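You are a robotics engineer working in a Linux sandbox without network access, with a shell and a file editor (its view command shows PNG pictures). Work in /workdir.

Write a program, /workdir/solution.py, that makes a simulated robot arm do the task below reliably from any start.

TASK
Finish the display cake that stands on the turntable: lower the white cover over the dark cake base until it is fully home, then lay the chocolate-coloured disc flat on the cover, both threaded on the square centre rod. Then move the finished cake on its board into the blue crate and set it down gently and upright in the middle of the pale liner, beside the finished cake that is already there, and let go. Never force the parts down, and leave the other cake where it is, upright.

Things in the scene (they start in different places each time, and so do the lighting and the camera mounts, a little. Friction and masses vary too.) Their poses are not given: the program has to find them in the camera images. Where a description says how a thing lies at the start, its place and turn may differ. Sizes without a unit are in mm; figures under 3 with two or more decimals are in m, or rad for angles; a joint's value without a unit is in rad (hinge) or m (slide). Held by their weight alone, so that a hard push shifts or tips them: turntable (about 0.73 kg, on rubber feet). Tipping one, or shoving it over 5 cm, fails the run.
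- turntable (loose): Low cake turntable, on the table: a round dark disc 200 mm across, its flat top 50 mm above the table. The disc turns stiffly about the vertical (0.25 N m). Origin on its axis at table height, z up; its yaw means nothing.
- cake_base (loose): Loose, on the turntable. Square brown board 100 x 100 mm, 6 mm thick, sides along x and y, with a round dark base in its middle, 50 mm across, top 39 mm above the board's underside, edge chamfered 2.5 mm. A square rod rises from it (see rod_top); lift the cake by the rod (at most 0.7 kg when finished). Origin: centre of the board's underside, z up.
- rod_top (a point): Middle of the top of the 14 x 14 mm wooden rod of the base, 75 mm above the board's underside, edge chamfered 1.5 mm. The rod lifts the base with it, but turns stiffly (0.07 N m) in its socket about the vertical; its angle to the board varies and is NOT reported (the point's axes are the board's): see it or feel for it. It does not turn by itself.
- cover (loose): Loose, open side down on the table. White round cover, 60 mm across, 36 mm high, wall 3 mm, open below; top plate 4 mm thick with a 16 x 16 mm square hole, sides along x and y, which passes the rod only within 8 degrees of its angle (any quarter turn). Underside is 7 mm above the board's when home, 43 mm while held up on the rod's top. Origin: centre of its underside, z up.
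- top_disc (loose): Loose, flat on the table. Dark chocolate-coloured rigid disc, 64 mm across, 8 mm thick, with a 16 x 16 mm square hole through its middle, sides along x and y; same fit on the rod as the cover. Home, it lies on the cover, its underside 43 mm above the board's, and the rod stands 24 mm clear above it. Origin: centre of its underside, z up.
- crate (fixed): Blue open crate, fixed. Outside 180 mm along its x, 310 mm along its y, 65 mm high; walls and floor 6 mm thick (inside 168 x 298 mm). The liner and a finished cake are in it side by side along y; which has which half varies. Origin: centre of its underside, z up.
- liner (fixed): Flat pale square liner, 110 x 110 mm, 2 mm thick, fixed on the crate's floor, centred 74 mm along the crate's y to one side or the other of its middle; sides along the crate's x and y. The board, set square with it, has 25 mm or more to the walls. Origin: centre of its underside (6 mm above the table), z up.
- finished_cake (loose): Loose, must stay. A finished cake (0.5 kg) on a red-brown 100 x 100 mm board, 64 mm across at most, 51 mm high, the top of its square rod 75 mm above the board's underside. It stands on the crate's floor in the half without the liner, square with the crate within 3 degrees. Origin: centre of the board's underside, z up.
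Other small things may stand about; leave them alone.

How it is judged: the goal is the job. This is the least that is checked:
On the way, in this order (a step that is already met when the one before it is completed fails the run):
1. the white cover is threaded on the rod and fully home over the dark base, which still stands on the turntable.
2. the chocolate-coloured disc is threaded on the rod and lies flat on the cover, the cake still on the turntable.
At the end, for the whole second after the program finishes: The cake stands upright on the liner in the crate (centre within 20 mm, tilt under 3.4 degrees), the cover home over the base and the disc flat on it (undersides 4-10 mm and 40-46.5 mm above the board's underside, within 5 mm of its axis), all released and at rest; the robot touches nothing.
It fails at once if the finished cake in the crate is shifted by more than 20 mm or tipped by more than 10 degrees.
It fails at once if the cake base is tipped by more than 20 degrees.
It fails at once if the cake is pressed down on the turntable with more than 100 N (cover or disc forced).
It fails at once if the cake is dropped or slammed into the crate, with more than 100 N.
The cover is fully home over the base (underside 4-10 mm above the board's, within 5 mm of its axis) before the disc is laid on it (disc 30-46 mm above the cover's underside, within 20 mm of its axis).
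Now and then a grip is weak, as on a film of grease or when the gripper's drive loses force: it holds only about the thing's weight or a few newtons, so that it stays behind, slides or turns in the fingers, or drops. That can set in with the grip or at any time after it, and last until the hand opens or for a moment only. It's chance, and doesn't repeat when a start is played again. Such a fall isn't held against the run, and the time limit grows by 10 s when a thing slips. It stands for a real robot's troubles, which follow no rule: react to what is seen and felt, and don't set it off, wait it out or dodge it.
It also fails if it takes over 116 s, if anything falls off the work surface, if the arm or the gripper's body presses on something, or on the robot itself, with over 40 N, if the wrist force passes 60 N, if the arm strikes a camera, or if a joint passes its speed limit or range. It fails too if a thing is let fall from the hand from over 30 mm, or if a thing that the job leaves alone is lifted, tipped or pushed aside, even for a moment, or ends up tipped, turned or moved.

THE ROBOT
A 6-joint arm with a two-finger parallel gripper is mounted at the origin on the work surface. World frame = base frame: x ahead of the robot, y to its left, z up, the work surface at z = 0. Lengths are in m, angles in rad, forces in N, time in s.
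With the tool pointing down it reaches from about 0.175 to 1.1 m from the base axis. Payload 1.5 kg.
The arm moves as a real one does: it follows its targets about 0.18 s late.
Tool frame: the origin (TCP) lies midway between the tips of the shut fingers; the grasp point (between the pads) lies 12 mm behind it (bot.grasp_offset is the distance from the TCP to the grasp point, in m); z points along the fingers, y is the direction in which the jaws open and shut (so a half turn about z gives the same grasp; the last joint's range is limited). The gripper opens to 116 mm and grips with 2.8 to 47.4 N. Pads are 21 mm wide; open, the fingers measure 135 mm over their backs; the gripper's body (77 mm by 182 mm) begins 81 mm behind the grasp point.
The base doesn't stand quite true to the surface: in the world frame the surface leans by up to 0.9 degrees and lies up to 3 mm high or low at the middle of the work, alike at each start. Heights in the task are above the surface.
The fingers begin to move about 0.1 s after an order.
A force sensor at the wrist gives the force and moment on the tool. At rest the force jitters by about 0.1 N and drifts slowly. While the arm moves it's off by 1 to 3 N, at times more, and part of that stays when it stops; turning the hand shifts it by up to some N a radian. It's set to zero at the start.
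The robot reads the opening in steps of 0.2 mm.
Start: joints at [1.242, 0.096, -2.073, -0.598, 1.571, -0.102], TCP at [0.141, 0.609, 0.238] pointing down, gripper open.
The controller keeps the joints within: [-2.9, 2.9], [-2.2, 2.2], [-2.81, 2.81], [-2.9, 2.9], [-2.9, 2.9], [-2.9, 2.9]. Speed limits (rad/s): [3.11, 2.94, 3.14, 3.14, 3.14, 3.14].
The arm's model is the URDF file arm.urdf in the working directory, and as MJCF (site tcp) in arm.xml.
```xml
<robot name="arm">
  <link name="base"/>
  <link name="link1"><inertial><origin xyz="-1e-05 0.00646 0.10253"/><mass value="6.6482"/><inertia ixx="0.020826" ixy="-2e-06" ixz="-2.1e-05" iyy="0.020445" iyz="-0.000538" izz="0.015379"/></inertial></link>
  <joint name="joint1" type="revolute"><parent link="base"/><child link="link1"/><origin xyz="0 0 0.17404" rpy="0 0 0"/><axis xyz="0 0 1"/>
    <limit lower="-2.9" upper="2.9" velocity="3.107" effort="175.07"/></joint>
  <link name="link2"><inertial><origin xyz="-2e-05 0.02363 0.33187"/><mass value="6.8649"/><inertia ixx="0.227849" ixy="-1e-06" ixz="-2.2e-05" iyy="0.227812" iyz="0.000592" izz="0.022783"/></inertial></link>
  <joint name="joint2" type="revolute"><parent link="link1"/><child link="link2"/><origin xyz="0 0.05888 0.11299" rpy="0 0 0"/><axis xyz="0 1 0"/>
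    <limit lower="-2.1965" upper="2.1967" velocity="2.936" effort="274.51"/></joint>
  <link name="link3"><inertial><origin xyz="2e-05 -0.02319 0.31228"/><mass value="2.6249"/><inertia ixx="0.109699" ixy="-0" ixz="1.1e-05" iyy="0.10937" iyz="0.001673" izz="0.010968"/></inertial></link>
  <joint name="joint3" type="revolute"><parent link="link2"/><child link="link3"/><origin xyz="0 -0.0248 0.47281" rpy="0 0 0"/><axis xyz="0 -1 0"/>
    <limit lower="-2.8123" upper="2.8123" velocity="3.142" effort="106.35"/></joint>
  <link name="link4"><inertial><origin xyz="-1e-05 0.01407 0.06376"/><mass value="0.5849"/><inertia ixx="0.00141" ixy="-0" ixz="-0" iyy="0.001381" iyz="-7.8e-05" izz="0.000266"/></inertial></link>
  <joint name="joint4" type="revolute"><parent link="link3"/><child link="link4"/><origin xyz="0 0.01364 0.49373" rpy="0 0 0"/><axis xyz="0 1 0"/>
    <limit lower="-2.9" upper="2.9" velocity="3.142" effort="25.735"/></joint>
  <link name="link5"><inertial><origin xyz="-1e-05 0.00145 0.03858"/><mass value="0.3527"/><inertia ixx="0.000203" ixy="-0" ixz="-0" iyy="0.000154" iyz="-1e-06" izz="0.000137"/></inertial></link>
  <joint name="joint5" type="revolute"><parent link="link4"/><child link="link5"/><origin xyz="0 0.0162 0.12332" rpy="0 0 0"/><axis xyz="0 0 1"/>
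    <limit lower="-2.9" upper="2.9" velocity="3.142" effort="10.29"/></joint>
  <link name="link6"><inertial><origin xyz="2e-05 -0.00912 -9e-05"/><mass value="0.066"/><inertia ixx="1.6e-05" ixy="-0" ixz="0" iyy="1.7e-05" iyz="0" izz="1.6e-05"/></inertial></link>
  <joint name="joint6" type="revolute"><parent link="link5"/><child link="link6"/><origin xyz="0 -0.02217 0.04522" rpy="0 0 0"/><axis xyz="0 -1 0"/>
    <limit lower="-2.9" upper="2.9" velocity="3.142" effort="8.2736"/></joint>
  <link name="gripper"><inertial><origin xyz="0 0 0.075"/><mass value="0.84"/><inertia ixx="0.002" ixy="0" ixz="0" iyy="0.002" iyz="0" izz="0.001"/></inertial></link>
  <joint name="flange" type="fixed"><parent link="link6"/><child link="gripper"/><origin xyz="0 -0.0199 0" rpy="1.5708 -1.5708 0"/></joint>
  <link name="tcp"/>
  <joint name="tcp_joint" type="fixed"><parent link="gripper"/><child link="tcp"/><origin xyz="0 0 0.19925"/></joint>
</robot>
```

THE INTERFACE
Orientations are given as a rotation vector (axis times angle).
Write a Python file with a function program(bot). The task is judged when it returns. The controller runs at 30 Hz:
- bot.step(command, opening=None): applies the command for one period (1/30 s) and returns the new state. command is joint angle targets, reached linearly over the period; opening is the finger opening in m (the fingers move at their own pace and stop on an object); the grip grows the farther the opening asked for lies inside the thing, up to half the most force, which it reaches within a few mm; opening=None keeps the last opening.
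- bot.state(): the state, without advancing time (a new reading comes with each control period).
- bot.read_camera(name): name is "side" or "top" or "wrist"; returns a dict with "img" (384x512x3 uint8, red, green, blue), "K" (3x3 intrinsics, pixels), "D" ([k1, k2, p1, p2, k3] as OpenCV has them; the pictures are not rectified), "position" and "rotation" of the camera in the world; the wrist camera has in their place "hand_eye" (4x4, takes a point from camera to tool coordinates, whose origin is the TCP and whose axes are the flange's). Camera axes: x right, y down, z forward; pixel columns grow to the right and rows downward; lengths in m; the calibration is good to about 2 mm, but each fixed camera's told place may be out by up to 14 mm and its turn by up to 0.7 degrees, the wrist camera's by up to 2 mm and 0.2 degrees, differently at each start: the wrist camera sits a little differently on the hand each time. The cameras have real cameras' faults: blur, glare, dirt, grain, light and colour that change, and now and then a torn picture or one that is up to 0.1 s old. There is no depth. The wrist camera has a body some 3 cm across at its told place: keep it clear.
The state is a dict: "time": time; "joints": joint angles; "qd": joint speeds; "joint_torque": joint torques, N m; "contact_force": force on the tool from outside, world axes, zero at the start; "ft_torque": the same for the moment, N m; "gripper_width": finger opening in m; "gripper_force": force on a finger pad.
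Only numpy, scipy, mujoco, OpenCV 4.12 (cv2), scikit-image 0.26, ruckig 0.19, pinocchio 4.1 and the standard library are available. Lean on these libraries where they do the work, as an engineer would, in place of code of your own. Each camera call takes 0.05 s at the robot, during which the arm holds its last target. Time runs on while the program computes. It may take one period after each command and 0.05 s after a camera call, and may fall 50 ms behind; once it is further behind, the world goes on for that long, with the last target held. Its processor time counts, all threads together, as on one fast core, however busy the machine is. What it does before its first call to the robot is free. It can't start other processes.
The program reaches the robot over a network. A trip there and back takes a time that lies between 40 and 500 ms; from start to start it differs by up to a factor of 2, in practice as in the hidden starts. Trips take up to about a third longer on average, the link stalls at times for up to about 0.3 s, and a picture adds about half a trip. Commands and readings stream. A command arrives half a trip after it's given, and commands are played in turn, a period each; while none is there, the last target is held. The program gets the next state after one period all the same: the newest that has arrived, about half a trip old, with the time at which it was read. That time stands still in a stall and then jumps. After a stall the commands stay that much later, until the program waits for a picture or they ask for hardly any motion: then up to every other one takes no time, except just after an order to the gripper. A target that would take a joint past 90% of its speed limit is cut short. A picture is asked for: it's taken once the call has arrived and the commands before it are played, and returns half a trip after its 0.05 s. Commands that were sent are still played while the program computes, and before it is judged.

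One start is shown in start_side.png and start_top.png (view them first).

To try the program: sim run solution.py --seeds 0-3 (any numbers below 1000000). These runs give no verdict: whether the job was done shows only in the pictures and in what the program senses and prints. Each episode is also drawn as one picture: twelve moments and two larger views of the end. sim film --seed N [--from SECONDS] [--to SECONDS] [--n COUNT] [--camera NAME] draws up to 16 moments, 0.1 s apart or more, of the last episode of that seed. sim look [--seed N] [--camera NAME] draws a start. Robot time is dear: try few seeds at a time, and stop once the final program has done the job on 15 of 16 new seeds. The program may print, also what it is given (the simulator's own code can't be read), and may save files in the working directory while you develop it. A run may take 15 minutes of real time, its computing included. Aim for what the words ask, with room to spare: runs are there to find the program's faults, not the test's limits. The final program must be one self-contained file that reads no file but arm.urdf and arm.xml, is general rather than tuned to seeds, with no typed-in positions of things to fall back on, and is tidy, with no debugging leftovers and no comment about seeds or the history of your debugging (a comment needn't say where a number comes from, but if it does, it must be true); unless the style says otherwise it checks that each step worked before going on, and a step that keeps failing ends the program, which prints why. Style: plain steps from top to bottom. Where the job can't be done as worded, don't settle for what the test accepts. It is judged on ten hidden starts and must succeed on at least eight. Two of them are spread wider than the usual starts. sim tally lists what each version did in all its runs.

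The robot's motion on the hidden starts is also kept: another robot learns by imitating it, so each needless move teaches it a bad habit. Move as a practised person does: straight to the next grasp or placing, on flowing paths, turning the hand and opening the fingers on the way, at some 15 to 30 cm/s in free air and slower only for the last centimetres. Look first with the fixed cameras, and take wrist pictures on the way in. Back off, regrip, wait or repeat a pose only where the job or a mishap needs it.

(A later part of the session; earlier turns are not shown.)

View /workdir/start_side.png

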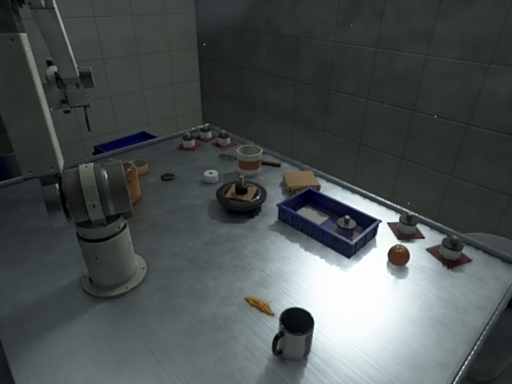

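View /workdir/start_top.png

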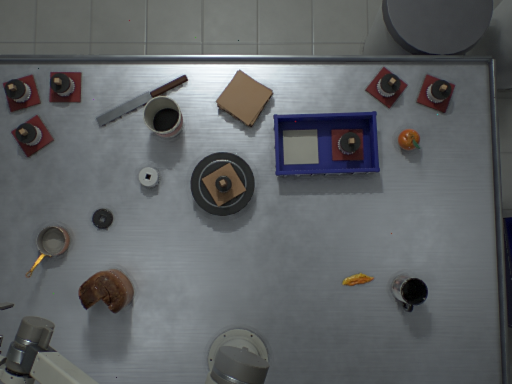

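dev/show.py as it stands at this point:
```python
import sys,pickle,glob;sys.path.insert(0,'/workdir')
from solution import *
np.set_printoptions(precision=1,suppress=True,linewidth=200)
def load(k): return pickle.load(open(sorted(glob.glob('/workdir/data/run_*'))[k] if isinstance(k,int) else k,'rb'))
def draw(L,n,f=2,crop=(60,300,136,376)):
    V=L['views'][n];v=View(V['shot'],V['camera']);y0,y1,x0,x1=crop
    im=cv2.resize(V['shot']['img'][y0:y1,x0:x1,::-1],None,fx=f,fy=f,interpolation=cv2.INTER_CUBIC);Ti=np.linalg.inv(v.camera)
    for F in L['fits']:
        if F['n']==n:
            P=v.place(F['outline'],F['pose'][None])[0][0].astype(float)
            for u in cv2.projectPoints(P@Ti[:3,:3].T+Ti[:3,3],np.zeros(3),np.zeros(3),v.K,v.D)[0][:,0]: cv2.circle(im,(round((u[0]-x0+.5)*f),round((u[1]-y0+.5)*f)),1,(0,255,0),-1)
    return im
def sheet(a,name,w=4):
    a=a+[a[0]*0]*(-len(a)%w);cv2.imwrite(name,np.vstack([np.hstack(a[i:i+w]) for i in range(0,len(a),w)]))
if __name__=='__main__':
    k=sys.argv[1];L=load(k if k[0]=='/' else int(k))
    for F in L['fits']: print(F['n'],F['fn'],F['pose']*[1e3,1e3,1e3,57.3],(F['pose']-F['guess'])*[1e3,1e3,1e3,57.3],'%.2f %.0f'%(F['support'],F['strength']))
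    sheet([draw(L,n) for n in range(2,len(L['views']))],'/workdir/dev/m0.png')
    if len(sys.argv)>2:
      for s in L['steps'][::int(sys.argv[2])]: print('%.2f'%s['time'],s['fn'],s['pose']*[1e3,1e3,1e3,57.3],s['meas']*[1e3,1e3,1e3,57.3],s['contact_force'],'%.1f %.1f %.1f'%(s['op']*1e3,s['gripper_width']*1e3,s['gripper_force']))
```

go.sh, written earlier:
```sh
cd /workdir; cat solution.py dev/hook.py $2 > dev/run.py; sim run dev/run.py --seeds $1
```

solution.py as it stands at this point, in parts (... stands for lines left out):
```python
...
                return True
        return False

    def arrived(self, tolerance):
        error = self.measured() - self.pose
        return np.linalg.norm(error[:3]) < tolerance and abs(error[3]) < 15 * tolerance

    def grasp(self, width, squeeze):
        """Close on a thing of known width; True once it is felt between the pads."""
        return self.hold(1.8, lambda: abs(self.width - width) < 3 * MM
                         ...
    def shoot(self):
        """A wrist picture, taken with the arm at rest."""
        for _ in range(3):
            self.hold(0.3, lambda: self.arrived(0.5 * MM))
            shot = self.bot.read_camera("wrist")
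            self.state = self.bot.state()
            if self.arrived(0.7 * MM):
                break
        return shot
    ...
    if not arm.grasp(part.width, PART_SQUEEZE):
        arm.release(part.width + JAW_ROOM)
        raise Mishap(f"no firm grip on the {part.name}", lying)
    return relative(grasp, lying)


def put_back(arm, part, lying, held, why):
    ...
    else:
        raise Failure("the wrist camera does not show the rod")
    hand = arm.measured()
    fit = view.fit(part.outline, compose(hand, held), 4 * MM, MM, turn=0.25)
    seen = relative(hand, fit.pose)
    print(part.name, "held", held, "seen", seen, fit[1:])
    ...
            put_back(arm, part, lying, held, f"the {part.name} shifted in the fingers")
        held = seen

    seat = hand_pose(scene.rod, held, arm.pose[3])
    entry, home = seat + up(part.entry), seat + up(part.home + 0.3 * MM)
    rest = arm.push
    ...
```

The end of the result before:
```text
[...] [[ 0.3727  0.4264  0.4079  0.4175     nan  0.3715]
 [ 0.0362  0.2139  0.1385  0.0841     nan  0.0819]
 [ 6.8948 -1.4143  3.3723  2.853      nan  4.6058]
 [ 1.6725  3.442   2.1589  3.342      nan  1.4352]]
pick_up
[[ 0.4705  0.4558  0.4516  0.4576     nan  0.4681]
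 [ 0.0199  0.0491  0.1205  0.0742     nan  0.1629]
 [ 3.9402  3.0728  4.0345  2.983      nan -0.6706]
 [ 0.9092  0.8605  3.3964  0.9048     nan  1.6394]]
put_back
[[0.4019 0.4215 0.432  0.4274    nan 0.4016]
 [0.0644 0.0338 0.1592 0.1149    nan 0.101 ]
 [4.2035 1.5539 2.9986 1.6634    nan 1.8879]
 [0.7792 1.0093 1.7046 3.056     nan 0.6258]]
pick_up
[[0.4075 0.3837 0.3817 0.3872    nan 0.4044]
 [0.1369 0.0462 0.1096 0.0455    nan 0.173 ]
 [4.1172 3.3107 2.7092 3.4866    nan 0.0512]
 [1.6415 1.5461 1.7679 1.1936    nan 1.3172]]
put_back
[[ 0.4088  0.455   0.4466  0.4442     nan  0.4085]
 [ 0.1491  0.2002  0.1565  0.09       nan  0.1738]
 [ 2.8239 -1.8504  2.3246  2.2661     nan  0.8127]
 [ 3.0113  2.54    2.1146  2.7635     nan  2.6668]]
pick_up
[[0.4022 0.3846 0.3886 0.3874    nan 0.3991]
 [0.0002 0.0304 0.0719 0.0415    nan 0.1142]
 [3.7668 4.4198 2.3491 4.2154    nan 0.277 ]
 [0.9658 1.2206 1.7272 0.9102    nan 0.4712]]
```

```bash
cd /workdir; python - <<'E'
s=open('solution.py').read()
a=s.index("    fit = view.fit(part.outline, compose(hand, held)");b=s.index("    seat = hand_pose")
s=s[:a]+'''    fit = view.fit(part.outline * [1, 1, 1, 1, 1, 1, 0, 0], compose(hand, held), 5 * MM, MM, turn=0.25)
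    seen = relative(hand, fit.pose)
    print(part.name, "held", held, "seen", seen, fit[1:])

'''+s[b:]
s=s.replace("    return relative(grasp, lying)\n","    return relative(arm.measured(), lying) * [1, 0, 1, 1]  # the jaws centre it between them\n")
a=s.index("    def arrived(");b=s.index("    def grasp(")
s=s[:a]+'''    def still(self):
        """True once the hand has come to rest where it was sent."""
        near = np.linalg.norm((self.measured() - self.pose)[:3]) < 3 * MM
        return near and np.all(np.abs(self.state["qd"]) < [0.008, 0.008, 0.015, 0.02, 0.02, 0.03])

'''+s[b:]
s=s.replace("self.hold(0.3, lambda: self.arrived(0.5 * MM))","self.hold(0.4, self.still)").replace("if self.arrived(0.7 * MM):","if self.still():")
open('solution.py','w').write(s)
E
cat > dev/ramp.py <<'E'
_g=Arm.grasp
def _gr(self,width,squeeze):
    r=_g(self,width,squeeze); self.hold(.4,lambda:False); w=self.width; print('w',w)
    for d in (-1.2,-.8,-.6,-.4,-.2,0):
        self.hold(.8,lambda:False,opening=w+d*MM); print(d,self.width,self.state['gripper_force'])
    self.hold(.5,lambda:False,opening=width-squeeze)
    return r
Arm.grasp=_gr
E
bash dev/go.sh 1 dev/ramp.py; python dev/show.py -1 3 | grep -v -e grasp -e ' _gr ' -e rise_and
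```

View /workdir/dev/m0.png

```text
seed 1: ran (69.95 s, 0.53 s of it while the program computed)
  peaks (forces smoothed over 0.04 s; joint_speed as a share of its limit): {'wrist_N': 11.44, 'joint_speed': 0.34}
  printed:
    w 0.059339
    -1.2 0.059339 23.70085784001276
    -0.8 0.059339 23.699812289269175
    -0.6 0.059339 23.700056132693135
    -0.4 0.059512 20.97885866002798
    -0.2 0.059512 14.60826524080403
    0 0.059512 8.25842152536028
    cover held [-0.0001  0.     -0.0141  1.2219] seen [-0.0001 -0.0001 -0.0141  1.2374] (np.float64(0.8392857142857143), np.float64(26.934347552372078))
    w 0.062972
    -1.2 0.062972 23.700883953188168
    -0.8 0.062972 23.70053485270546
    -0.6 0.062972 23.31116443259816
    -0.4 0.062972 18.98019341849249
    -0.2 0.063145 14.970638740032882
    0 0.063318 11.482993230639522
    disc held [ 0.0001 -0.     -0.0017  1.5708] seen [ 0.0009  0.0001 -0.0017  1.6069] (np.float64(0.3392857142857143), np.float64(8.952005409302988))
    Trying again: the disc caught on the rod.
    w 0.062972
    -1.2 0.062972 23.699441340177145
    -0.8 0.062972 23.69897193133511
    -0.6 0.062972 23.69893365034841
    -0.4 0.062972 20.13502415859847
    -0.2 0.063145 15.966243273651344
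    0 0.063318 12.212043358032751
    disc held [ 0.0001  0.     -0.0014  1.5709] seen [-0.0014  0.0001 -0.0014  1.6355] (np.float64(0.39285714285714285), np.float64(10.553547560271351))
    w 0.01384
    -1.2 0.01384 23.69991034269333
    -0.8 0.01384 23.700019419193268
    -0.6 0.01384 23.69975656270981
    -0.4 0.01384 18.544761836528778
    -0.2 0.01384 11.9241763651371
    0 0.014013000000000001 5.304971560835838
    board [-0.0021 -0.     -0.055   1.4847] [ 0.      0.     -0.055   1.4847] (np.float64(0.8125), np.float64(20.82942397519946)) liner [ 0.0011 -0.0023  0.      0.    ] (np.float64(1.0), np.float64(64.5715000629425))
    final [ 0.0009 -0.0054  0.      0.0089] (np.float64(0.75), np.float64(20.618912920355797))
    The finished cake stands on the liner.
    /workdir/data/run_1799221902498.pkl
seed 1 drawn, picture: /workdir/pics/film_6_1.png
1 run
0 board [456.   -2.1  50.  -33.2] [-10.  -10.1   0.  -33.2] 1.00 58
0 liner [ 576.3 -361.5    0.    -3.6] [ 2.3 64.5  0.  -3.6] 1.00 39
0 liner [ 576.4 -440.3    8.    -3.6] [ 4.8 -5.   0.   0. ] 0.09 3
0 liner [ 579.  -286.     8.    -3.6] [-2.   1.7  0.   0. ] 1.00 57
1 calibrate_camera [-0.5 -1.1  0.3  0. ] [-0.5 -1.1  0.3  0. ] 1.00 61
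2 sight_part [474.9 371.3   0.    9.9] [  8.9 -16.7   0.    9.9] 0.93 61
3 sight_rod [465.6 -21.4  50.  -33.1] [ 0.7 -2.6  0.   0.1] 1.00 27
3 sight_rod [465.6 -21.3  50.  -28.2] [-0.1  0.1  0.   4.9] 1.00 73
3 thread [430.   42.5 144.9  10.9] [-0.1  0.   0.   0.9] 0.84 27
4 is_home [465.4 -22.3  50.  -28.2] [-0.2 -0.9  0.   0. ] 0.92 37
5 sight_part [606.7 217.2   0.  -44.8] [ -1.    2.5   0.  -44.8] 0.75 18
6 sight_rod [464.6 -21.8  50.  -32.8] [-1.1 -0.4  0.   0.3] 1.00 20
6 sight_rod [465.7 -23.1  50.  -26.5] [ 1.2 -1.2  0.   1.7] 1.00 33
6 thread [498.6  40.  144.7 -26.1] [-0.3 -0.7  0.   2.1] 0.34 9
7 is_home [468.1 -23.7  50.  -26.5] [ 2.4 -0.6  0.   0. ] 0.00 0
7 search_part [606.4 216.5   0.  -44.8] [-0.3 -0.7  0.   0. ] 0.79 20
7 search_part [598.9 209.6  50.  -43.1] [-7.7 -7.7  0.   1.8] 0.62 12
7 search_part [480.2 -13.5 125.   56.3] [14.4  9.6  0.  82.8] 0.07 3
7 search_part [606.4 216.5   0.  -44.8] [0. 0. 0. 0.] 0.79 20
7 search_part [606.3 216.5   0.  -45.4] [ 0.5 -1.7  0.  -2.4] 0.79 20
7 search_part [481.2 -11.9 125.   53.9] [ 1.1  1.6  0.  -2.4] 0.08 3
8 sight_rod [461.3 -24.   50.  -31.4] [-3.3 -2.2  0.   1.4] 1.00 19
8 sight_rod [463.  -25.   50.  -26.5] [ 1.7 -1.   0.   0. ] 1.00 30
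8 thread [498.   41.2 144.8 -22.8] [0.8 1.2 0.  3.7] 0.39 11
9 is_home [463.6 -23.7  50.  -26.5] [0.7 1.3 0.  0. ] 0.74 24
10 set_down_cake [ 587.3 -247.7   95.3   -3.6] [-0.1  2.1  0.   0. ] 0.81 21
10 set_down_cake [ 589.7 -307.5    8.    -3.6] [ 1.1 -2.3  0.   0. ] 1.00 65
11 crate_cake [ 590.6 -312.9    8.    -3.1] [ 0.9 -5.4  0.   0.5] 0.75 21
0.62 shoot [140.1 611.1 231.2  77. ] [140.1 611.1 231.2  77. ] [ 0.1  0.1 -0.1] 116.1 116.1 0.0
1.05 shoot [140.1 611.1 231.2  77. ] [139.9 612.6 232.6  77. ] [-0.1 -0.1  0.5] 116.1 116.1 0.0
1.18 shoot [140.1 611.1 231.2  77. ] [139.3 611.7 231.7  77.1] [0.1 0.3 0. ] 116.1 116.1 0.0
3.77 shoot [466. 388.  85. -60.] [431.  406.1  98.5 -46.9] [-3.5  2.6 -0.6] 80.0 79.9 0.0
3.88 shoot [466. 388.  85. -60.] [447.2 395.1  91.3 -53.5] [-3.8  2.4 -1. ] 80.0 79.9 0.0
3.97 shoot [466. 388.  85. -60.] [455.6 389.2  87.5 -56.9] [-3.9  2.4 -1.5] 80.0 79.9 0.0
4.08 shoot [466. 388.  85. -60.] [460.4 386.3  85.6 -58.9] [-3.9  2.9 -0.5] 80.0 79.9 0.0
4.58 pick_up [466. 388.  85. -60.] [465.3 388.3  85.  -59.9] [-4.1  2.6 -0.2] 80.0 79.9 0.0
4.68 pick_up [466.2 387.7  84.8 -60. ] [465.6 388.2  85.  -60. ] [-4.1  2.6 -0.2] 80.0 79.9 0.0
4.78 pick_up [467.3 385.5  83.5 -60. ] [465.9 387.9  85.  -60. ] [-4.1  2.8 -0.2] 80.0 79.9 0.0
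4.86 pick_up [470.  380.6  79.4 -60. ] [466.  387.9  85.  -60. ] [-4.1  2.7  0.1] 80.0 79.9 0.0
4.97 pick_up [472.9 375.1  71.2 -60.1] [466.1 387.7  84.9 -60. ] [-4.1  2.6  0.2] 80.0 79.9 0.0
5.08 pick_up [474.6 372.   59.1 -60.1] [467.  387.2  84.8 -60.1] [-4.4  2.9  0.1] 80.0 79.9 0.0
5.17 pick_up [474.9 371.3  44.9 -60.1] [469.4 385.4  83.8 -60.1] [-4.2  3.   0.6] 80.0 79.9 0.0
5.27 pick_up [474.9 371.3  32.  -60.1] [473.5 382.1  80.6 -60.1] [-3.8  2.9 -0.2] 80.0 79.9 0.0
5.38 pick_up [474.9 371.3  22.6 -60.1] [476.9 377.8  72.8 -60.1] [-3.9  2.3 -0. ] 80.0 79.9 0.0
5.48 pick_up [474.9 371.3  17.2 -60.1] [476.8 374.3  61.1 -60.2] [-3.9  2.8  0.4] 80.0 79.9 0.0
5.58 pick_up [474.9 371.3  14.8 -60.1] [475.9 372.4  48.1 -60.1] [-3.3  2.5  0.2] 80.0 79.9 0.0
5.67 pick_up [474.9 371.3  14.1 -60.1] [475.  371.5  35.7 -60.1] [-3.7  2.2 -0.3] 80.0 79.9 0.0
5.76 pick_up [474.9 371.3  14.  -60.1] [474.5 371.1  26.  -60.1] [-4.   2.8 -0.3] 80.0 79.9 0.0
12.08 thread [474.9 371.3  14.  -60.1] [474.6 371.   14.1 -60.1] [-5.1  1.6  6. ] 58.0 59.3 23.7
12.18 thread [474.9 371.3  14.5 -60.1] [474.6 371.   14.1 -60.1] [-5.2  1.7  6. ] 58.0 59.3 23.7
12.28 thread [474.9 371.3  18.4 -60.1] [474.6 371.   14.1 -60.1] [-5.1  1.7  6. ] 58.0 59.3 23.7
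12.36 thread [474.9 371.3  28.5 -60.1] [474.6 371.   14.1 -60.1] [-5.1  1.8  6. ] 58.0 59.3 23.7
12.47 thread [474.9 371.3  44.2 -60.1] [474.6 371.   14.1 -60.1] [-5.1  1.7  6.1] 58.0 59.3 23.7
12.58 thread [474.9 370.8  61.8 -60.1] [474.6 371.   14.1 -60.1] [-5.1  1.8  5.9] 58.0 59.3 23.7
12.68 thread [474.3 366.4  77.5 -60.1] [474.  370.7  15.4 -60.1] [-4.1  2.9 -1.2] 58.0 59.3 23.7
12.78 thread [472.5 353.8  89.2 -60.1] [473.9 370.7  25.1 -60.1] [-4.4  2.3 -1.8] 58.0 59.3 23.7
12.83 thread [469.7 333.   96.8 -60.1] [474.4 371.2  32.8 -60.1] [-3.2  2.5 -1.4] 58.0 59.3 23.7
12.97 thread [466.3 308.3 102.4 -60.1] [476.  371.6  57.8 -60. ] [-3.5  2.9 -0.4] 58.0 59.3 23.7
13.08 thread [462.9 283.1 107.7 -60.1] [477.1 367.7  76.1 -59.9] [-3.9  4.3 -0.9] 58.0 59.3 23.7
13.16 thread [459.5 257.9 113.1 -60.1] [476.5 359.9  86.  -59.9] [-4.4  3.7 -0.4] 58.0 59.3 23.7
13.28 thread [456.  232.7 118.5 -60.1] [473.8 339.1  96.7 -59.9] [-3.   3.9 -0.8] 58.0 59.3 23.7
13.36 thread [452.6 207.5 123.8 -60.1] [471.1 320.1 102.1 -59.9] [-3.5  3.  -1. ] 58.0 59.3 23.7
13.48 thread [449.1 182.3 129.2 -60.1] [466.8 289.2 109.  -59.9] [-4.7  2.2 -1. ] 58.0 59.3 23.7
13.55 thread [445.7 157.1 134.5 -60.1] [464.5 272.4 112.7 -59.9] [-3.9  3.3 -0.5] 58.0 59.3 23.7
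13.68 thread [442.3 131.8 139.9 -60.1] [460.1 238.7 119.9 -59.9] [-3.4  2.2 -1.4] 58.0 59.3 23.7
13.78 thread [438.8 106.6 145.2 -60.1] [456.7 213.3 125.3 -59.9] [-4.2  2.1 -0.8] 58.0 59.3 23.7
13.88 thread [435.4  81.8 150.5 -60.1] [453.6 190.1 130.3 -59.9] [-3.1  2.5 -0.9] 58.0 59.3 23.7
13.93 thread [432.6  60.6 155.  -60.1] [451.6 175.3 133.4 -59.9] [-4.  3. -1.] 58.0 59.3 23.7
14.06 thread [430.7  47.3 157.8 -60.1] [447.3 143.6 140.2 -59.9] [-3.8  2.6 -1. ] 58.0 59.3 23.7
14.18 thread [430.1  42.5 158.9 -60.1] [443.1 112.  146.9 -59.9] [-2.   2.1 -0.1] 58.0 59.3 23.7
14.28 thread [430.   41.9 159.  -60.1] [439.8  87.6 152.1 -60. ] [-4.5  2.2 -0.6] 58.0 59.3 23.7
14.36 shoot [430.   41.9 159.  -60.1] [437.6  71.6 155.6 -60.1] [-4.6  2.2 -0.9] 58.0 59.3 23.7
14.48 shoot [430.   41.9 159.  -60.1] [435.   52.9 159.7 -60.2] [-4.5  2.5 -1.3] 58.0 59.3 23.7
14.57 shoot [430.   41.9 159.  -60.1] [433.4  46.7 160.4 -60.2] [-4.   2.5 -1.2] 58.0 59.3 23.7
14.68 shoot [430.   41.9 159.  -60.1] [431.5  43.6 159.7 -60.1] [-3.8  2.7 -1. ] 58.0 59.3 23.7
15.17 thread [430.1  41.7 159.  -60.2] [430.1  42.2 159.  -60.1] [-4.   2.5 -0.9] 58.0 59.3 23.7
15.22 thread [431.   40.  159.  -61.2] [430.1  42.1 159.  -60.1] [-4.   2.6 -1.1] 58.0 59.3 23.7
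15.36 thread [434.3  34.3 159.  -64.7] [430.   42.  159.  -60.1] [-3.8  2.6 -1.1] 58.0 59.3 23.7
15.47 thread [440.   24.  159.  -70.8] [430.   41.9 159.  -60.1] [-3.8  2.5 -1.1] 58.0 59.3 23.7
15.53 thread [447.1  11.3 159.  -78.5] [430.1  41.7 159.  -60.1] [-3.9  2.9 -1.2] 58.0 59.3 23.7
15.67 thread [454.3  -1.5 158.8 -86.2] [430.3  39.1 159.  -62. ] [-4.2  3.4 -1. ] 58.0 59.3 23.7
15.76 thread [460.4 -12.3 157.1 -92.7] [430.3  34.3 157.5 -65.2] [-4.   4.1 -2. ] 58.0 59.3 23.7
15.86 thread [464.1 -18.9 152.1 -96.7] [433.1  26.  156.  -70.5] [-4.8  3.3 -1.1] 58.0 59.3 23.7
15.97 thread [465.4 -21.2 143.9 -98. ] [439.4  14.1 155.6 -77.7] [-4.1  2.9 -0.4] 58.0 59.3 23.7
16.06 thread [465.6 -21.4 134.1 -98.2] [446.    3.2 155.6 -84.1] [-3.6  2.3 -1.9] 58.0 59.3 23.7
16.17 thread [465.6 -21.4 124.4 -98.2] [452.8  -8.1 153.9 -90.7] [-3.6  4.8 -0.2] 58.0 59.3 23.7
16.24 thread [465.6 -21.4 116.4 -98.2] [456.2 -13.7 151.  -93.9] [-3.   4.7 -0.9] 58.0 59.3 23.7
16.36 thread [465.6 -21.4 110.9 -98.2] [459.5 -18.5 143.5 -96.6] [-3.6  4.  -0.9] 58.0 59.3 23.7
16.46 thread [465.6 -21.4 107.6 -98.2] [463.3 -20.3 136.3 -97.6] [-3.   4.2 -1.1] 58.0 59.3 23.7
16.56 thread [465.6 -21.4 105.1 -98.2] [466.3 -21.2 128.7 -98. ] [-2.9  3.9 -1.5] 58.0 59.3 23.7
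16.62 thread [465.6 -21.4 102.3 -98.2] [467.4 -21.4 123.6 -98.1] [-2.9  4.1 -0.5] 58.0 59.3 23.7
16.77 thread [465.6 -21.4  98.3 -98.2] [466.  -21.3 113.2 -98.2] [-3.   3.9 -1.3] 58.0 59.3 23.7
16.86 thread [465.6 -21.4  92.8 -98.2] [465.5 -21.3 109.1 -98.2] [-2.8  4.4 -1.4] 58.0 59.3 23.7
16.97 thread [465.6 -21.4  86.1 -98.2] [465.8 -21.4 106.  -98.2] [-3.3  3.7 -0.4] 58.0 59.3 23.7
17.05 thread [465.6 -21.4  79.9 -98.2] [465.9 -21.5 103.6 -98.2] [-3.7  4.5 -0.4] 58.0 59.3 23.7
17.17 thread [465.6 -21.4  75.3 -98.2] [465.8 -21.5  98.9 -98.2] [-3.7  5.  -0.3] 58.0 59.3 23.7
17.27 thread [465.6 -21.4  72.6 -98.2] [465.8 -21.6  93.4 -98.2] [-3.9  3.8 -0.8] 58.0 59.3 23.7
17.34 thread [465.6 -21.4  71.6 -98.2] [465.7 -21.6  88.7 -98.2] [-3.4  3.8 -2. ] 58.0 59.3 23.7
17.45 thread [465.6 -21.4  71.4 -98.2] [465.6 -21.7  81.8 -98.2] [-3.1  4.3 -0.6] 58.0 59.3 23.7
17.52 release [465.6 -21.4  71.4 -98.2] [465.4 -21.7  78.2 -98.2] [-2.7  4.  -1.2] 80.0 59.3 23.7
17.66 release [465.6 -21.4  71.4 -98.2] [465.2 -21.8  73.4 -98.2] [-3.4  4.2 -1.3] 80.0 59.3 23.7
17.77 shoot [465.6 -21.4  71.4 -98.2] [465.4 -21.8  72.1 -98.2] [-3.3  4.4 -1. ] 80.0 59.3 23.7
17.86 shoot [465.6 -21.4  71.4 -98.2] [465.6 -21.9  71.9 -98.3] [-3.   4.7 -0.7] 80.0 59.5 5.7
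20.31 shoot [ 607.6  214.7   85.  -110. ] [ 587.4  186.4   91.1 -108.8] [-2.4  4.7 -0.8] 84.0 84.1 0.0
20.43 shoot [ 607.6  214.7   85.  -110. ] [ 597.3  202.5   86.2 -109.5] [-2.   5.2 -1.2] 84.0 84.1 0.0
20.54 shoot [ 607.6  214.7   85.  -110. ] [ 603.   209.6   85.2 -109.8] [-2.   4.7  0.6] 84.0 84.1 0.0
20.62 shoot [ 607.6  214.7   85.  -110. ] [ 605.1  211.9   85.1 -110. ] [-2.8  3.6  0.1] 84.0 84.1 0.0
21.11 pick_up [ 607.6  214.7   85.  -110.1] [ 607.5  214.4   85.  -110. ] [-2.7  3.9  0. ] 84.0 84.1 0.0
21.22 pick_up [ 607.6  214.9   84.4 -111.4] [ 607.5  214.6   85.  -110. ] [-2.5  3.9  0. ] 84.0 84.1 0.0
21.32 pick_up [ 607.4  215.3   82.7 -115.7] [ 607.6  214.7   85.  -110. ] [-2.7  3.9  0.1] 84.0 84.1 0.0
21.39 pick_up [ 607.1  216.    79.2 -122.9] [ 607.6  214.7   85.  -110.1] [-2.7  4.   0.1] 84.0 84.1 0.0
21.51 pick_up [ 606.9  216.7   72.6 -129.8] [ 607.7  214.8   84.8 -111. ] [-2.9  4.3 -0.3] 84.0 84.1 0.0
21.62 pick_up [ 606.7  217.1   62.  -133.7] [ 607.8  215.1   83.9 -113.9] [-3.1  4.   0. ] 84.0 84.1 0.0
21.71 pick_up [ 606.7  217.2   48.2 -134.8] [ 608.   215.7   82.1 -118.4] [-2.6  4.6  1. ] 84.0 84.1 0.0
21.77 pick_up [ 606.7  217.2   33.5 -134.9] [ 608.2  216.2   79.8 -122.4] [-1.4  4.5  0.5] 84.0 84.1 0.0
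21.87 pick_up [ 606.7  217.2   20.4 -134.9] [ 608.7  217.    74.7 -127.6] [-2.2  3.9  1. ] 84.0 84.1 0.0
22.01 pick_up [ 606.7  217.2   10.7 -134.9] [ 609.6  217.8   60.9 -132.5] [-1.5  4.9  0.1] 84.0 84.1 0.0
22.11 pick_up [ 606.7  217.2    5.  -134.9] [ 609.7  218.    47.5 -133.9] [-1.2  5.2  0.2] 84.0 84.1 0.0
22.22 pick_up [ 606.7  217.2    2.4 -134.9] [ 608.8  217.8   31.6 -134.5] [-0.9  4.9  0.4] 84.0 84.1 0.0
22.31 pick_up [ 606.7  217.2    1.6 -134.9] [ 607.7  217.5   19.7 -134.7] [-1.1  4.5 -0.6] 84.0 84.1 0.0
22.41 pick_up [ 606.7  217.2    1.5 -134.9] [ 606.8  217.2   10.8 -134.8] [-1.7  4.5 -0.4] 84.0 84.1 0.0
28.70 thread [ 606.7  217.2    1.5 -134.9] [ 606.8  217.3    1.7 -134.9] [-2.7  4.4  6.2] 62.0 63.0 23.7
28.78 thread [ 606.7  217.2    2.  -134.9] [ 606.8  217.3    1.7 -134.9] [-2.7  4.5  6.2] 62.0 63.0 23.7
28.92 thread [ 606.7  217.2    5.9 -134.9] [ 606.8  217.3    1.7 -134.9] [-2.7  4.5  6.2] 62.0 63.0 23.7
29.02 thread [ 606.7  217.2   16.  -134.9] [ 606.8  217.3    1.7 -134.9] [-2.7  4.5  6.3] 62.0 63.0 23.7
29.12 thread [ 606.7  217.2   31.7 -134.9] [ 606.8  217.3    1.7 -134.9] [-2.7  4.6  6.3] 62.0 63.0 23.7
29.20 thread [ 606.4  216.8   49.3 -134.8] [ 606.8  217.3    1.7 -134.9] [-2.7  4.5  6.3] 62.0 63.0 23.7
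29.31 thread [ 604.2  213.2   65.6 -134.5] [ 605.5  217.     3.5 -134.9] [-2.4  4.4 -2.2] 62.0 63.0 23.7
29.42 thread [ 597.7  202.6   78.8 -133.5] [ 606.5  217.4   16.  -134.9] [-1.2  5.  -1.8] 62.0 63.0 23.7
29.52 thread [ 587.1  185.3   88.8 -131.8] [ 608.6  218.1   34.2 -134.9] [-1.3  4.9 -2.1] 62.0 63.0 23.7
29.62 thread [ 574.6  164.7   97.3 -129.9] [ 609.4  218.5   52.9 -134.6] [-0.6  4.6 -1.2] 62.0 63.0 23.7
29.71 thread [ 561.7  143.7  105.6 -127.9] [ 606.7  216.    67.8 -133.8] [-0.3  5.5 -0.6] 62.0 63.0 23.7
29.82 thread [ 548.9  122.6  114.  -125.9] [ 599.4  204.6   82.  -132.6] [-1.4  5.6 -1.1] 62.0 63.0 23.7
29.91 thread [ 536.   101.6  122.3 -124. ] [ 590.2  189.3   91.5 -131.1] [-1.5  4.4 -1. ] 62.0 63.0 23.7
30.02 thread [ 523.3   80.7  130.6 -122. ] [ 577.1  167.7  101.1 -129.2] [-1.   5.1 -1.3] 62.0 63.0 23.7
30.11 thread [ 511.5   61.5  138.2 -120.2] [ 565.6  148.5  108.8 -127.5] [-1.9  4.9 -0.9] 62.0 63.0 23.7
30.18 thread [ 503.2   47.9  143.6 -118.9] [ 556.2  132.6  115.2 -126.1] [-2.6  5.4 -1.4] 62.0 63.0 23.7
30.30 thread [ 499.5   41.7  146.  -118.3] [ 541.4  107.8  125.  -123.8] [-1.4  5.3 -0.7] 62.0 63.0 23.7
30.40 thread [ 498.7   40.5  146.5 -118.2] [ 529.    87.1  133.2 -121.9] [-1.5  4.9 -1.6] 62.0 63.0 23.7
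30.50 shoot [ 498.7   40.5  146.5 -118.2] [ 518.    68.7  140.6 -120.3] [-1.8  3.8 -1.1] 62.0 63.0 23.7
< truncated lines 182-250 >
...pick_up [ 606.4  216.5  100.1 -134.9] [ 609.   217.8  160.6 -134.9] [-2.   5.5  0.6] 84.0 84.1 0.0
40.31 pick_up [ 606.4  216.5   85.1 -134.9] [ 611.   218.3  154.4 -134.8] [-0.9  4.9  1. ] 84.0 84.1 0.0
40.38 pick_up [ 606.4  216.5   70.1 -134.9] [ 610.5  218.   144.6 -134.8] [-1.4  4.9  1.3] 84.0 84.1 0.0
40.52 pick_up [ 606.4  216.5   55.1 -134.9] [ 607.6  217.1  122.5 -134.8] [-1.5  4.9 -0.7] 84.0 84.1 0.0
40.60 pick_up [ 606.4  216.5   40.1 -134.9] [ 606.9  216.8  109.5 -134.8] [-1.3  4.8 -0.3] 84.0 84.1 0.0
40.72 pick_up [ 606.4  216.5   26.  -134.9] [ 607.1  216.6   92.3 -134.8] [-1.5  4.7 -0.4] 84.0 84.1 0.0
40.82 pick_up [ 606.4  216.5   14.6 -134.9] [ 607.2  216.5   77.4 -134.8] [-1.4  4.6  0.7] 84.0 84.1 0.0
40.90 pick_up [ 606.4  216.5    7.1 -134.9] [ 607.2  216.3   64.9 -134.8] [-1.6  5.3  0.9] 84.0 84.1 0.0
41.00 pick_up [ 606.4  216.5    3.3 -134.9] [ 607.2  216.2   49.8 -134.8] [-1.3  5.3  0.7] 84.0 84.1 0.0
41.07 pick_up [ 606.4  216.5    1.8 -134.9] [ 607.1  216.    40.  -134.8] [-1.1  5.2  0.7] 84.0 84.1 0.0
41.21 pick_up [ 606.4  216.5    1.5 -134.9] [ 606.3  215.6   21.  -134.8] [-1.4  4.   0.1] 84.0 84.1 0.0
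47.62 thread [ 606.4  216.5    1.7 -134.9] [ 606.4  216.6    1.4 -134.9] [-1.8  4.5 -1. ] 62.0 63.0 23.7
47.72 thread [ 606.4  216.5    4.  -134.9] [ 606.4  216.6    1.4 -134.9] [-1.8  4.5 -1. ] 62.0 63.0 23.7
47.80 thread [ 606.4  216.5   11.9 -134.9] [ 606.4  216.6    1.4 -134.9] [-1.8  4.5 -1. ] 62.0 63.0 23.7
47.92 thread [ 606.4  216.5   26.  -134.9] [ 606.4  216.6    1.4 -134.9] [-1.9  4.5 -1. ] 62.0 63.0 23.7
48.01 thread [ 606.3  216.4   43.4 -134.8] [ 606.4  216.6    1.4 -134.9] [-1.5  4.6 -0.8] 62.0 63.0 23.7
48.11 thread [ 605.   214.3   60.5 -134.6] [ 605.5  216.4    3.6 -134.9] [-1.5  4.2 -1.9] 62.0 63.0 23.7
48.19 thread [ 600.1  206.3   74.8 -133.8] [ 606.2  216.7   11.9 -134.9] [-0.3  4.8 -2.5] 62.0 63.0 23.7
48.32 thread [ 590.6  191.    85.7 -132.2] [ 608.6  217.5   31.7 -134.9] [-1.6  4.5 -1.1] 62.0 63.0 23.7
48.40 thread [ 578.3  171.1   94.5 -130.1] [ 609.6  217.9   46.1 -134.7] [-1.5  5.5 -1.4] 62.0 63.0 23.7
48.52 thread [ 565.3  150.2  102.8 -128. ] [ 608.   216.7   65.8 -133.9] [-1.2  5.6 -0.5] 62.0 63.0 23.7
48.62 thread [ 552.4  129.2  111.1 -125.8] [ 602.4  208.4   79.7 -132.8] [-1.6  4.7 -1.1] 62.0 63.0 23.7
48.70 thread [ 539.4  108.3  119.4 -123.6] [ 594.9  196.2   89.1 -131.5] [-1.3  4.9 -1. ] 62.0 63.0 23.7
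48.81 thread [ 526.5   87.3  127.6 -121.5] [ 582.4  175.7   99.1 -129.5] [-1.7  5.  -1.3] 62.0 63.0 23.7
48.91 thread [ 514.    67.1  135.6 -119.4] [ 569.8  155.   107.5 -127.5] [-1.4  5.  -0.8] 62.0 63.0 23.7
49.02 thread [ 504.1   51.1  142.  -117.7] [ 556.   132.2  116.6 -125.2] [-1.5  4.3 -1.2] 62.0 63.0 23.7
49.09 thread [ 498.7   42.3  145.4 -116.8] [ 546.4  116.2  122.9 -123.5] [-1.5  4.  -0.2] 62.0 63.0 23.7
49.19 thread [ 497.1   39.8  146.4 -116.5] [ 533.6   95.2  131.2 -121.4] [-1.6  3.9 -1.7] 62.0 63.0 23.7
49.29 shoot [ 497.    39.6  146.5 -116.5] [ 521.6   75.4  139.  -119.5] [-1.8  3.9 -0.3] 62.0 63.0 23.7
49.40 shoot [ 497.    39.6  146.5 -116.5] [ 511.4   58.6  145.9 -117.9] [-2.2  4.1 -1.1] 62.0 63.0 23.7
49.51 shoot [ 497.    39.6  146.5 -116.5] [ 505.3   48.7  149.8 -117. ] [-2.5  3.7 -0.7] 62.0 63.0 23.7
49.62 shoot [ 497.    39.6  146.5 -116.5] [ 501.7   44.1  149.9 -116.6] [-3.1  4.2 -0.6] 62.0 63.0 23.7
50.08 thread [ 497.    39.6  146.5 -116.5] [ 497.2   40.   146.2 -116.5] [-2.5  4.4 -0.7] 62.0 63.0 23.7
50.15 thread [ 496.8   39.3  146.5 -116.5] [ 497.1   39.8  146.2 -116.5] [-2.5  4.3 -0.7] 62.0 63.0 23.7
50.27 thread [ 495.3   36.4  146.5 -116.5] [ 497.1   39.7  146.5 -116.5] [-2.4  4.5 -0.6] 62.0 63.0 23.7
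50.38 thread [ 491.4   28.9  146.5 -116.5] [ 497.1   39.7  146.6 -116.5] [-2.5  4.4 -0.5] 62.0 63.0 23.7
50.48 thread [ 485.3   17.4  146.5 -116.5] [ 497.    39.4  146.6 -116.5] [-2.4  4.5 -0.4] 62.0 63.0 23.7
50.57 thread [ 478.4    4.3  146.5 -116.5] [ 496.4   38.4  146.6 -116.5] [-2.4  4.7 -0.2] 62.0 63.0 23.7
50.63 thread [ 471.7   -8.4  146.3 -116.5] [ 495.3   36.3  146.5 -116.4] [-1.8  5.  -0.7] 62.0 63.0 23.7
50.77 thread [ 466.5  -18.2  145.  -116.5] [ 490.    26.1  146.5 -116.4] [-2.2  4.5 -0.6] 62.0 63.0 23.7
50.88 thread [ 463.8  -23.4  141.9 -116.5] [ 484.1   14.9  146.6 -116.5] [-1.6  5.1 -0.4] 62.0 63.0 23.7
50.95 thread [ 463.   -24.8  137.6 -116.5] [ 479.     5.5  146.5 -116.5] [-1.7  4.4 -0.4] 62.0 63.0 23.7
51.08 thread [ 463.   -24.9  133.2 -116.5] [ 471.7   -8.3  146.1 -116.6] [-2.2  4.2 -0.9] 62.0 63.0 23.7
51.16 thread [ 463.   -24.9  129.8 -116.5] [ 467.5  -15.3  144.7 -116.6] [-3.7  4.6 -0.9] 62.0 63.0 23.7
51.27 thread [ 463.   -24.9  127.  -116.5] [ 463.9  -21.2  142.1 -116.6] [-2.8  4.8 -1.9] 62.0 63.0 23.7
51.37 thread [ 463.   -24.9  124.5 -116.5] [ 464.   -23.8  140.5 -116.6] [-2.2  4.4 -0.7] 62.0 63.0 23.7
51.48 thread [ 463.   -24.9  121.7 -116.5] [ 463.5  -24.4  135.7 -116.5] [-2.1  4.5 -0.8] 62.0 63.0 23.7
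51.58 thread [ 463.   -24.9  117.7 -116.5] [ 463.   -24.5  131.  -116.5] [-2.5  4.3 -0.6] 62.0 63.0 23.7
51.67 thread [ 463.   -24.9  112.2 -116.5] [ 462.9  -24.5  127.5 -116.5] [-2.4  4.3 -0.8] 62.0 63.0 23.7
51.75 thread [ 463.   -24.9  105.9 -116.5] [ 463.   -24.6  125.5 -116.5] [-2.4  4.7 -0.4] 62.0 63.0 23.7
51.87 thread [ 463.   -24.9  100.4 -116.5] [ 463.1  -24.7  122.2 -116.5] [-3.2  4.6 -0.1] 62.0 63.0 23.7
51.97 thread [ 463.   -24.9   96.9 -116.5] [ 463.   -24.8  118.3 -116.5] [-4.   4.9 -0.4] 62.0 63.0 23.7
52.08 thread [ 463.   -24.9   95.3 -116.5] [ 463.   -24.9  112.6 -116.5] [-3.6  4.3 -0.7] 62.0 63.0 23.7
52.14 thread [ 463.   -24.9   94.8 -116.5] [ 463.   -24.9  108.6 -116.5] [-3.2  4.6 -0.6] 62.0 63.0 23.7
52.27 thread [ 463.   -24.9   94.7 -116.5] [ 462.8  -24.9  101.6 -116.5] [-2.7  4.3 -1.1] 62.0 63.0 23.7
52.37 release [ 463.   -24.9   94.7 -116.5] [ 462.8  -25.    97.8 -116.5] [-2.   4.8 -0.8] 84.0 63.0 23.7
52.45 release [ 463.   -24.9   94.7 -116.5] [ 462.8  -25.    96.1 -116.5] [-2.6  4.8 -0.9] 84.0 63.0 23.7
52.52 shoot [ 463.   -24.9   94.7 -116.5] [ 462.9  -25.    95.4 -116.5] [-2.7  4.6 -0.5] 84.0 63.0 23.7
52.98 take_cake [ 463.   -24.9   94.8 -116.5] [ 463.2  -25.1   95.  -116.5] [-2.5  4.6  0.5] 84.0 83.9 0.0
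53.12 take_cake [ 463.   -24.9   95.4 -116.5] [ 463.2  -25.1   94.9 -116.5] [-2.6  4.6  0.4] 84.0 84.1 0.0
53.23 take_cake [ 463.   -24.9   98.  -116.5] [ 463.2  -25.1   94.9 -116.5] [-2.5  4.6  0.6] 84.0 84.1 0.0
53.33 take_cake [ 463.   -25.   101.6 -116.5] [ 463.2  -25.1   94.9 -116.5] [-2.5  4.7  0.5] 84.0 84.1 0.0
53.42 take_cake [ 463.   -25.   104.3 -116.5] [ 463.2  -25.1   94.9 -116.5] [-2.6  4.7  0.6] 84.0 84.1 0.0
53.51 take_cake [ 463.   -25.   105.  -116.5] [ 463.2  -25.1   94.9 -116.5] [-2.6  4.6  0.2] 84.0 84.1 0.0
60.33 set_down_cake [ 463.   -25.   105.1 -116.5] [ 462.8  -24.9  104.8 -116.5] [-3.2  5.1 -1.7] 11.0 13.8 23.7
60.43 set_down_cake [ 463.   -25.   106.4 -116.5] [ 462.8  -24.9  104.8 -116.5] [-3.2  5.1 -1.6] 11.0 13.8 23.7
60.53 set_down_cake [ 463.   -25.   110.8 -116.5] [ 462.8  -24.9  104.8 -116.5] [-3.3  5.1 -1.6] 11.0 13.8 23.7
60.62 set_down_cake [ 463.   -25.   118.6 -116.5] [ 462.8  -24.9  104.8 -116.5] [-3.2  5.  -1.6] 11.0 13.8 23.7
60.72 set_down_cake [ 463.   -25.   128.3 -116.5] [ 462.4  -24.8  104.9 -116.5] [-2.4  4.5 -5.3] 11.0 13.8 23.7
60.83 set_down_cake [ 463.5  -26.   137.8 -116.4] [ 461.3  -24.6  106.6 -116.5] [-2.8  4.8 -6.2] 11.0 13.8 23.7
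60.92 set_down_cake [ 466.4  -31.2  145.1 -115.7] [ 461.4  -24.6  110.8 -116.5] [-2.3  4.8 -6.5] 11.0 13.8 23.7
61.03 set_down_cake [ 473.   -43.2  148.9 -114.3] [ 462.4  -24.7  119.8 -116.5] [-2.5  4.6 -6.1] 11.0 13.8 23.7
61.13 set_down_cake [ 482.6  -60.6  149.9 -112.1] [ 463.1  -25.2  129.1 -116.5] [-2.9  5.  -5.5] 11.0 13.8 23.7
61.23 set_down_cake [ 493.2  -79.8  150.  -109.7] [ 464.6  -27.5  138.2 -116.1] [-3.1  5.5 -5.6] 11.0 13.8 23.7
61.29 set_down_cake [ 503.9  -99.1  150.  -107.4] [ 466.5  -30.5  142.6 -115.6] [-3.   5.  -5.2] 11.0 13.8 23.7
61.38 set_down_cake [ 514.6 -118.5  150.  -105. ] [ 471.5  -39.1  148.  -114.5] [-3.9  5.5 -6. ] 11.0 13.8 23.7
61.53 set_down_cake [ 525.3 -137.8  150.  -102.6] [ 484.9  -61.6  154.  -111.9] [-2.5  3.  -5.7] 11.0 13.8 23.7
61.63 set_down_cake [ 536.  -157.2  150.  -100.2] [ 492.3  -75.2  154.6 -110.5] [-3.7  4.1 -5.5] 11.0 13.8 23.7
61.73 set_down_cake [ 546.7 -176.5  150.   -97.8] [ 498.6  -87.8  154.2 -108.7] [-2.5  4.4 -6.2] 11.0 13.8 23.7
61.83 set_down_cake [ 557.4 -195.9  150.   -95.4] [ 508.7 -106.2  154.3 -106.4] [-2.1  4.5 -5.4] 11.0 13.8 23.7
61.91 set_down_cake [ 568.  -215.1  150.   -93.1] [ 516.6 -120.3  154.5 -104.7] [-3.2  5.7 -5.2] 11.0 13.8 23.7
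62.02 set_down_cake [ 577.5 -232.4  150.   -90.9] [ 529.1 -142.7  154.7 -102. ] [-2.8  3.9 -5.8] 11.0 13.8 23.7
62.12 set_down_cake [ 584.1 -244.3  150.   -89.5] [ 538.7 -160.4  154.7  -99.8] [-1.9  3.1 -5.6] 11.0 13.8 23.7
62.23 set_down_cake [ 586.9 -249.3  150.   -88.8] [ 551.1 -183.   154.8  -97.1] [-3.6  3.4 -6.7] 11.0 13.8 23.7
62.33 set_down_cake [ 587.4 -250.2  150.   -88.7] [ 561.7 -202.3  154.9  -94.7] [-3.2  4.6 -6.3] 11.0 13.8 23.7
62.42 shoot [ 587.4 -250.3  150.   -88.7] [ 571.  -219.1  155.   -92.7] [-3.   3.7 -6.9] 11.0 13.8 23.7
62.50 shoot [ 587.4 -250.3  150.   -88.7] [ 577.5 -231.2  155.1  -91.4] [-3.2  3.  -6.6] 11.0 13.8 23.7
62.63 shoot [ 587.4 -250.3  150.   -88.7] [ 585.1 -245.1  155.1  -89.8] [-2.7  3.2 -5.5] 11.0 13.8 23.7
62.73 shoot [ 587.4 -250.3  150.   -88.7] [ 586.8 -248.7  153.9  -89.2] [-2.8  3.  -6. ] 11.0 13.8 23.7
63.19 set_down_cake [ 587.4 -250.3  150.   -88.7] [ 587.4 -249.8  150.2  -88.7] [-3.1  3.9 -5.8] 11.0 13.8 23.7
63.29 set_down_cake [ 587.4 -251.2  150.   -88.7] [ 587.5 -249.8  150.1  -88.7] [-3.   3.8 -5.9] 11.0 13.8 23.7
63.39 set_down_cake [ 587.6 -255.4  150.   -88.7] [ 587.5 -249.8  150.   -88.7] [-3.2  3.6 -5.8] 11.0 13.8 23.7
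63.47 set_down_cake [ 588.  -264.2  150.   -88.7] [ 587.4 -250.   150.   -88.7] [-3.3  3.7 -6.2] 11.0 13.8 23.7
63.60 set_down_cake [ 588.4 -276.3  150.   -88.7] [ 587.3 -251.   150.   -88.7] [-3.4  4.1 -5.7] 11.0 13.8 23.7
63.70 set_down_cake [ 589.  -288.9  149.7  -88.7] [ 587.5 -252.7  150.1  -88.7] [-3.2  4.  -5.2] 11.0 13.8 23.7
63.80 set_down_cake [ 589.4 -299.3  147.8  -88.7] [ 587.5 -256.4  150.   -88.7] [-3.2  5.  -5.4] 11.0 13.8 23.7
63.90 set_down_cake [ 589.6 -305.4  142.4  -88.7] [ 587.9 -264.2  149.9  -88.7] [-3.2  4.6 -5.5] 11.0 13.8 23.7
63.98 set_down_cake [ 589.7 -307.3  133.9  -88.7] [ 588.4 -273.3  150.   -88.7] [-3.4  3.9 -5.5] 11.0 13.8 23.7
64.06 set_down_cake [ 589.7 -307.5  124.1  -88.7] [ 588.9 -282.5  149.9  -88.7] [-3.6  4.2 -5.2] 11.0 13.8 23.7
64.19 set_down_cake [ 589.7 -307.5  114.1  -88.7] [ 589.4 -296.8  147.7  -88.8] [-3.5  3.1 -4.6] 11.0 13.8 23.7
64.29 set_down_cake [ 589.7 -307.5  104.1  -88.7] [ 588.4 -302.6  141.9  -88.8] [-3.7  3.4 -5.3] 11.0 13.8 23.7
64.39 set_down_cake [ 589.7 -307.5   94.1  -88.7] [ 589.2 -306.   134.7  -88.8] [-4.1  4.1 -4.6] 11.0 13.8 23.7
64.48 set_down_cake [ 589.7 -307.5   84.8  -88.7] [ 590.7 -307.6  127.5  -88.7] [-3.6  3.7 -5.1] 11.0 13.8 23.7
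64.60 set_down_cake [ 589.7 -307.5   77.4  -88.7] [ 592.8 -309.1  118.1  -88.7] [-2.8  3.2 -5.1] 11.0 13.8 23.7
64.70 set_down_cake [ 589.7 -307.5   72.7  -88.7] [ 592.8 -309.2  108.1  -88.7] [-3.  4. -5.] 11.0 13.8 23.7
64.79 set_down_cake [ 589.7 -307.5   69.8  -88.7] [ 591.3 -308.3   97.6  -88.7] [-3.3  3.6 -5.2] 11.0 13.8 23.7
64.90 set_down_cake [ 589.7 -307.5   67.3  -88.7] [ 590.1 -307.6   86.6  -88.7] [-3.3  3.5 -5.6] 11.0 13.8 23.7
64.99 set_down_cake [ 589.7 -307.5   65.   -88.7] [ 589.7 -307.5   79.5  -88.7] [-3.2  3.9 -6. ] 11.0 13.8 23.7
65.10 set_down_cake [ 589.7 -307.5   63.5  -88.7] [ 589.7 -307.5   74.   -88.7] [-3.2  3.4 -5.8] 11.0 13.8 23.7
65.17 set_down_cake [ 589.7 -307.5   62.8  -88.7] [ 589.8 -307.6   71.5  -88.7] [-3.1  3.9 -5.6] 11.0 13.8 23.7
65.29 set_down_cake [ 589.7 -307.5   62.7  -88.7] [ 590.  -307.7   68.5  -88.7] [-3.   4.  -5.4] 11.0 13.8 23.7
65.36 set_down_cake [ 589.7 -307.5   62.7  -88.7] [ 589.9 -307.7   67.   -88.7] [-3.   3.7 -5.5] 11.0 13.8 23.7
65.49 set_down_cake [ 589.7 -307.5   62.7  -88.7] [ 589.8 -307.6   64.4  -88.7] [-3.7  4.1 -5.5] 11.0 13.8 23.7
65.59 set_down_cake [ 589.7 -307.5   62.7  -88.7] [ 589.7 -307.6   63.3  -88.7] [-3.5  4.  -5.6] 11.0 13.8 23.7
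65.70 set_down_cake [ 589.7 -307.5   62.7  -88.7] [ 589.7 -307.6   63.   -88.7] [-3.6  4.1 -5.3] 11.0 13.8 23.7
65.80 set_down_cake [ 589.7 -307.5   62.7  -88.7] [ 589.8 -307.6   63.   -88.7] [-3.5  3.8 -5.4] 11.0 13.8 23.7
65.90 set_down_cake [ 589.7 -307.5   62.7  -88.7] [ 589.8 -307.6   62.9  -88.7] [-3.6  3.8 -5.4] 11.0 13.8 23.7
66.00 set_down_cake [ 589.7 -307.5   62.7  -88.7] [ 589.8 -307.7   62.9  -88.7] [-3.5  3.8 -5.1] 11.0 13.8 23.7
66.10 set_down_cake [ 589.7 -307.5   62.7  -88.7] [ 589.8 -307.7   62.9  -88.7] [-3.6  3.8 -4.9] 11.0 13.8 23.7
66.19 set_down_cake [ 589.7 -307.5   62.7  -88.7] [ 589.8 -307.7   62.9  -88.7] [-3.5  3.8 -4.7] 11.0 13.8 23.7
66.30 set_down_cake [ 589.7 -307.5   62.7  -88.7] [ 589.8 -307.7   62.8  -88.7] [-3.3  3.8 -4.5] 11.0 13.8 23.7
66.39 set_down_cake [ 589.7 -307.5   62.7  -88.7] [ 589.8 -307.7   62.8  -88.7] [-3.4  3.7 -4.5] 11.0 13.8 23.7
66.46 set_down_cake [ 589.7 -307.5   62.7  -88.7] [ 589.8 -307.7   62.8  -88.7] [-3.4  3.8 -4.4] 11.0 13.8 23.7
66.58 set_down_cake [ 589.7 -307.5   62.5  -88.7] [ 589.8 -307.7   62.8  -88.7] [-3.5  3.8 -4.1] 11.0 13.8 23.7
66.68 set_down_cake [ 589.7 -307.5   62.2  -88.7] [ 589.8 -307.7   62.8  -88.7] [-3.6  3.8 -4. ] 11.0 13.8 23.7
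66.78 set_down_cake [ 589.7 -307.5   61.7  -88.7] [ 589.8 -307.7   62.8  -88.7] [-3.6  3.9 -3.6] 11.0 13.8 23.7
66.90 release [ 589.7 -307.5   61.4  -88.7] [ 589.8 -307.7   62.8  -88.7] [-4.2  4.3 -1.7] 45.0 13.8 23.7
67.00 release [ 589.7 -307.5   61.4  -88.7] [ 589.9 -307.8   62.8  -88.7] [-4.7  4.3 -0.9] 45.0 13.8 23.7
67.09 shoot [ 589.7 -307.5   61.4  -88.7] [ 590.1 -307.9   62.8  -88.7] [-5.4  4.9  3.3] 45.0 13.8 23.7
67.57 crate_cake [ 589.7 -307.5   61.5  -88.7] [ 590.1 -307.9   61.6  -88.7] [-3.5  3.5  0.2] 45.0 44.8 0.0
67.65 crate_cake [ 589.7 -307.5   63.5  -88.7] [ 590.1 -307.9   61.6  -88.7] [-3.5  3.4  0.2] 45.0 45.0 0.0
67.76 crate_cake [ 589.7 -307.5   70.1  -88.7] [ 590.1 -307.9   61.6  -88.7] [-3.6  3.5  0.1] 45.0 45.0 0.0
67.87 crate_cake [ 589.7 -307.5   81.8  -88.7] [ 590.1 -307.9   61.6  -88.7] [-3.6  3.4  0.3] 45.0 45.0 0.0
67.97 crate_cake [ 589.7 -307.5   96.4  -88.7] [ 590.1 -307.9   61.6  -88.7] [-3.7  3.4  0.2] 45.0 45.0 0.0
68.06 crate_cake [ 589.7 -307.5  110.9  -88.7] [ 589.  -307.2   61.9  -88.7] [-2.9  3.8  0.2] 45.0 45.0 0.0
68.12 crate_cake [ 589.7 -307.5  122.7  -88.7] [ 588.3 -306.7   65.4  -88.7] [-2.6  3.7 -0.2] 45.0 45.0 0.0
68.27 crate_cake [ 589.7 -307.5  129.2  -88.7] [ 587.6 -306.1   82.2  -88.7] [-3.3  3.9 -0.1] 45.0 45.0 0.0
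68.33 crate_cake [ 589.7 -307.5  131.2  -88.7] [ 587.  -305.6   91.7  -88.7] [-2.9  3.9 -0.1] 45.0 45.0 0.0
```

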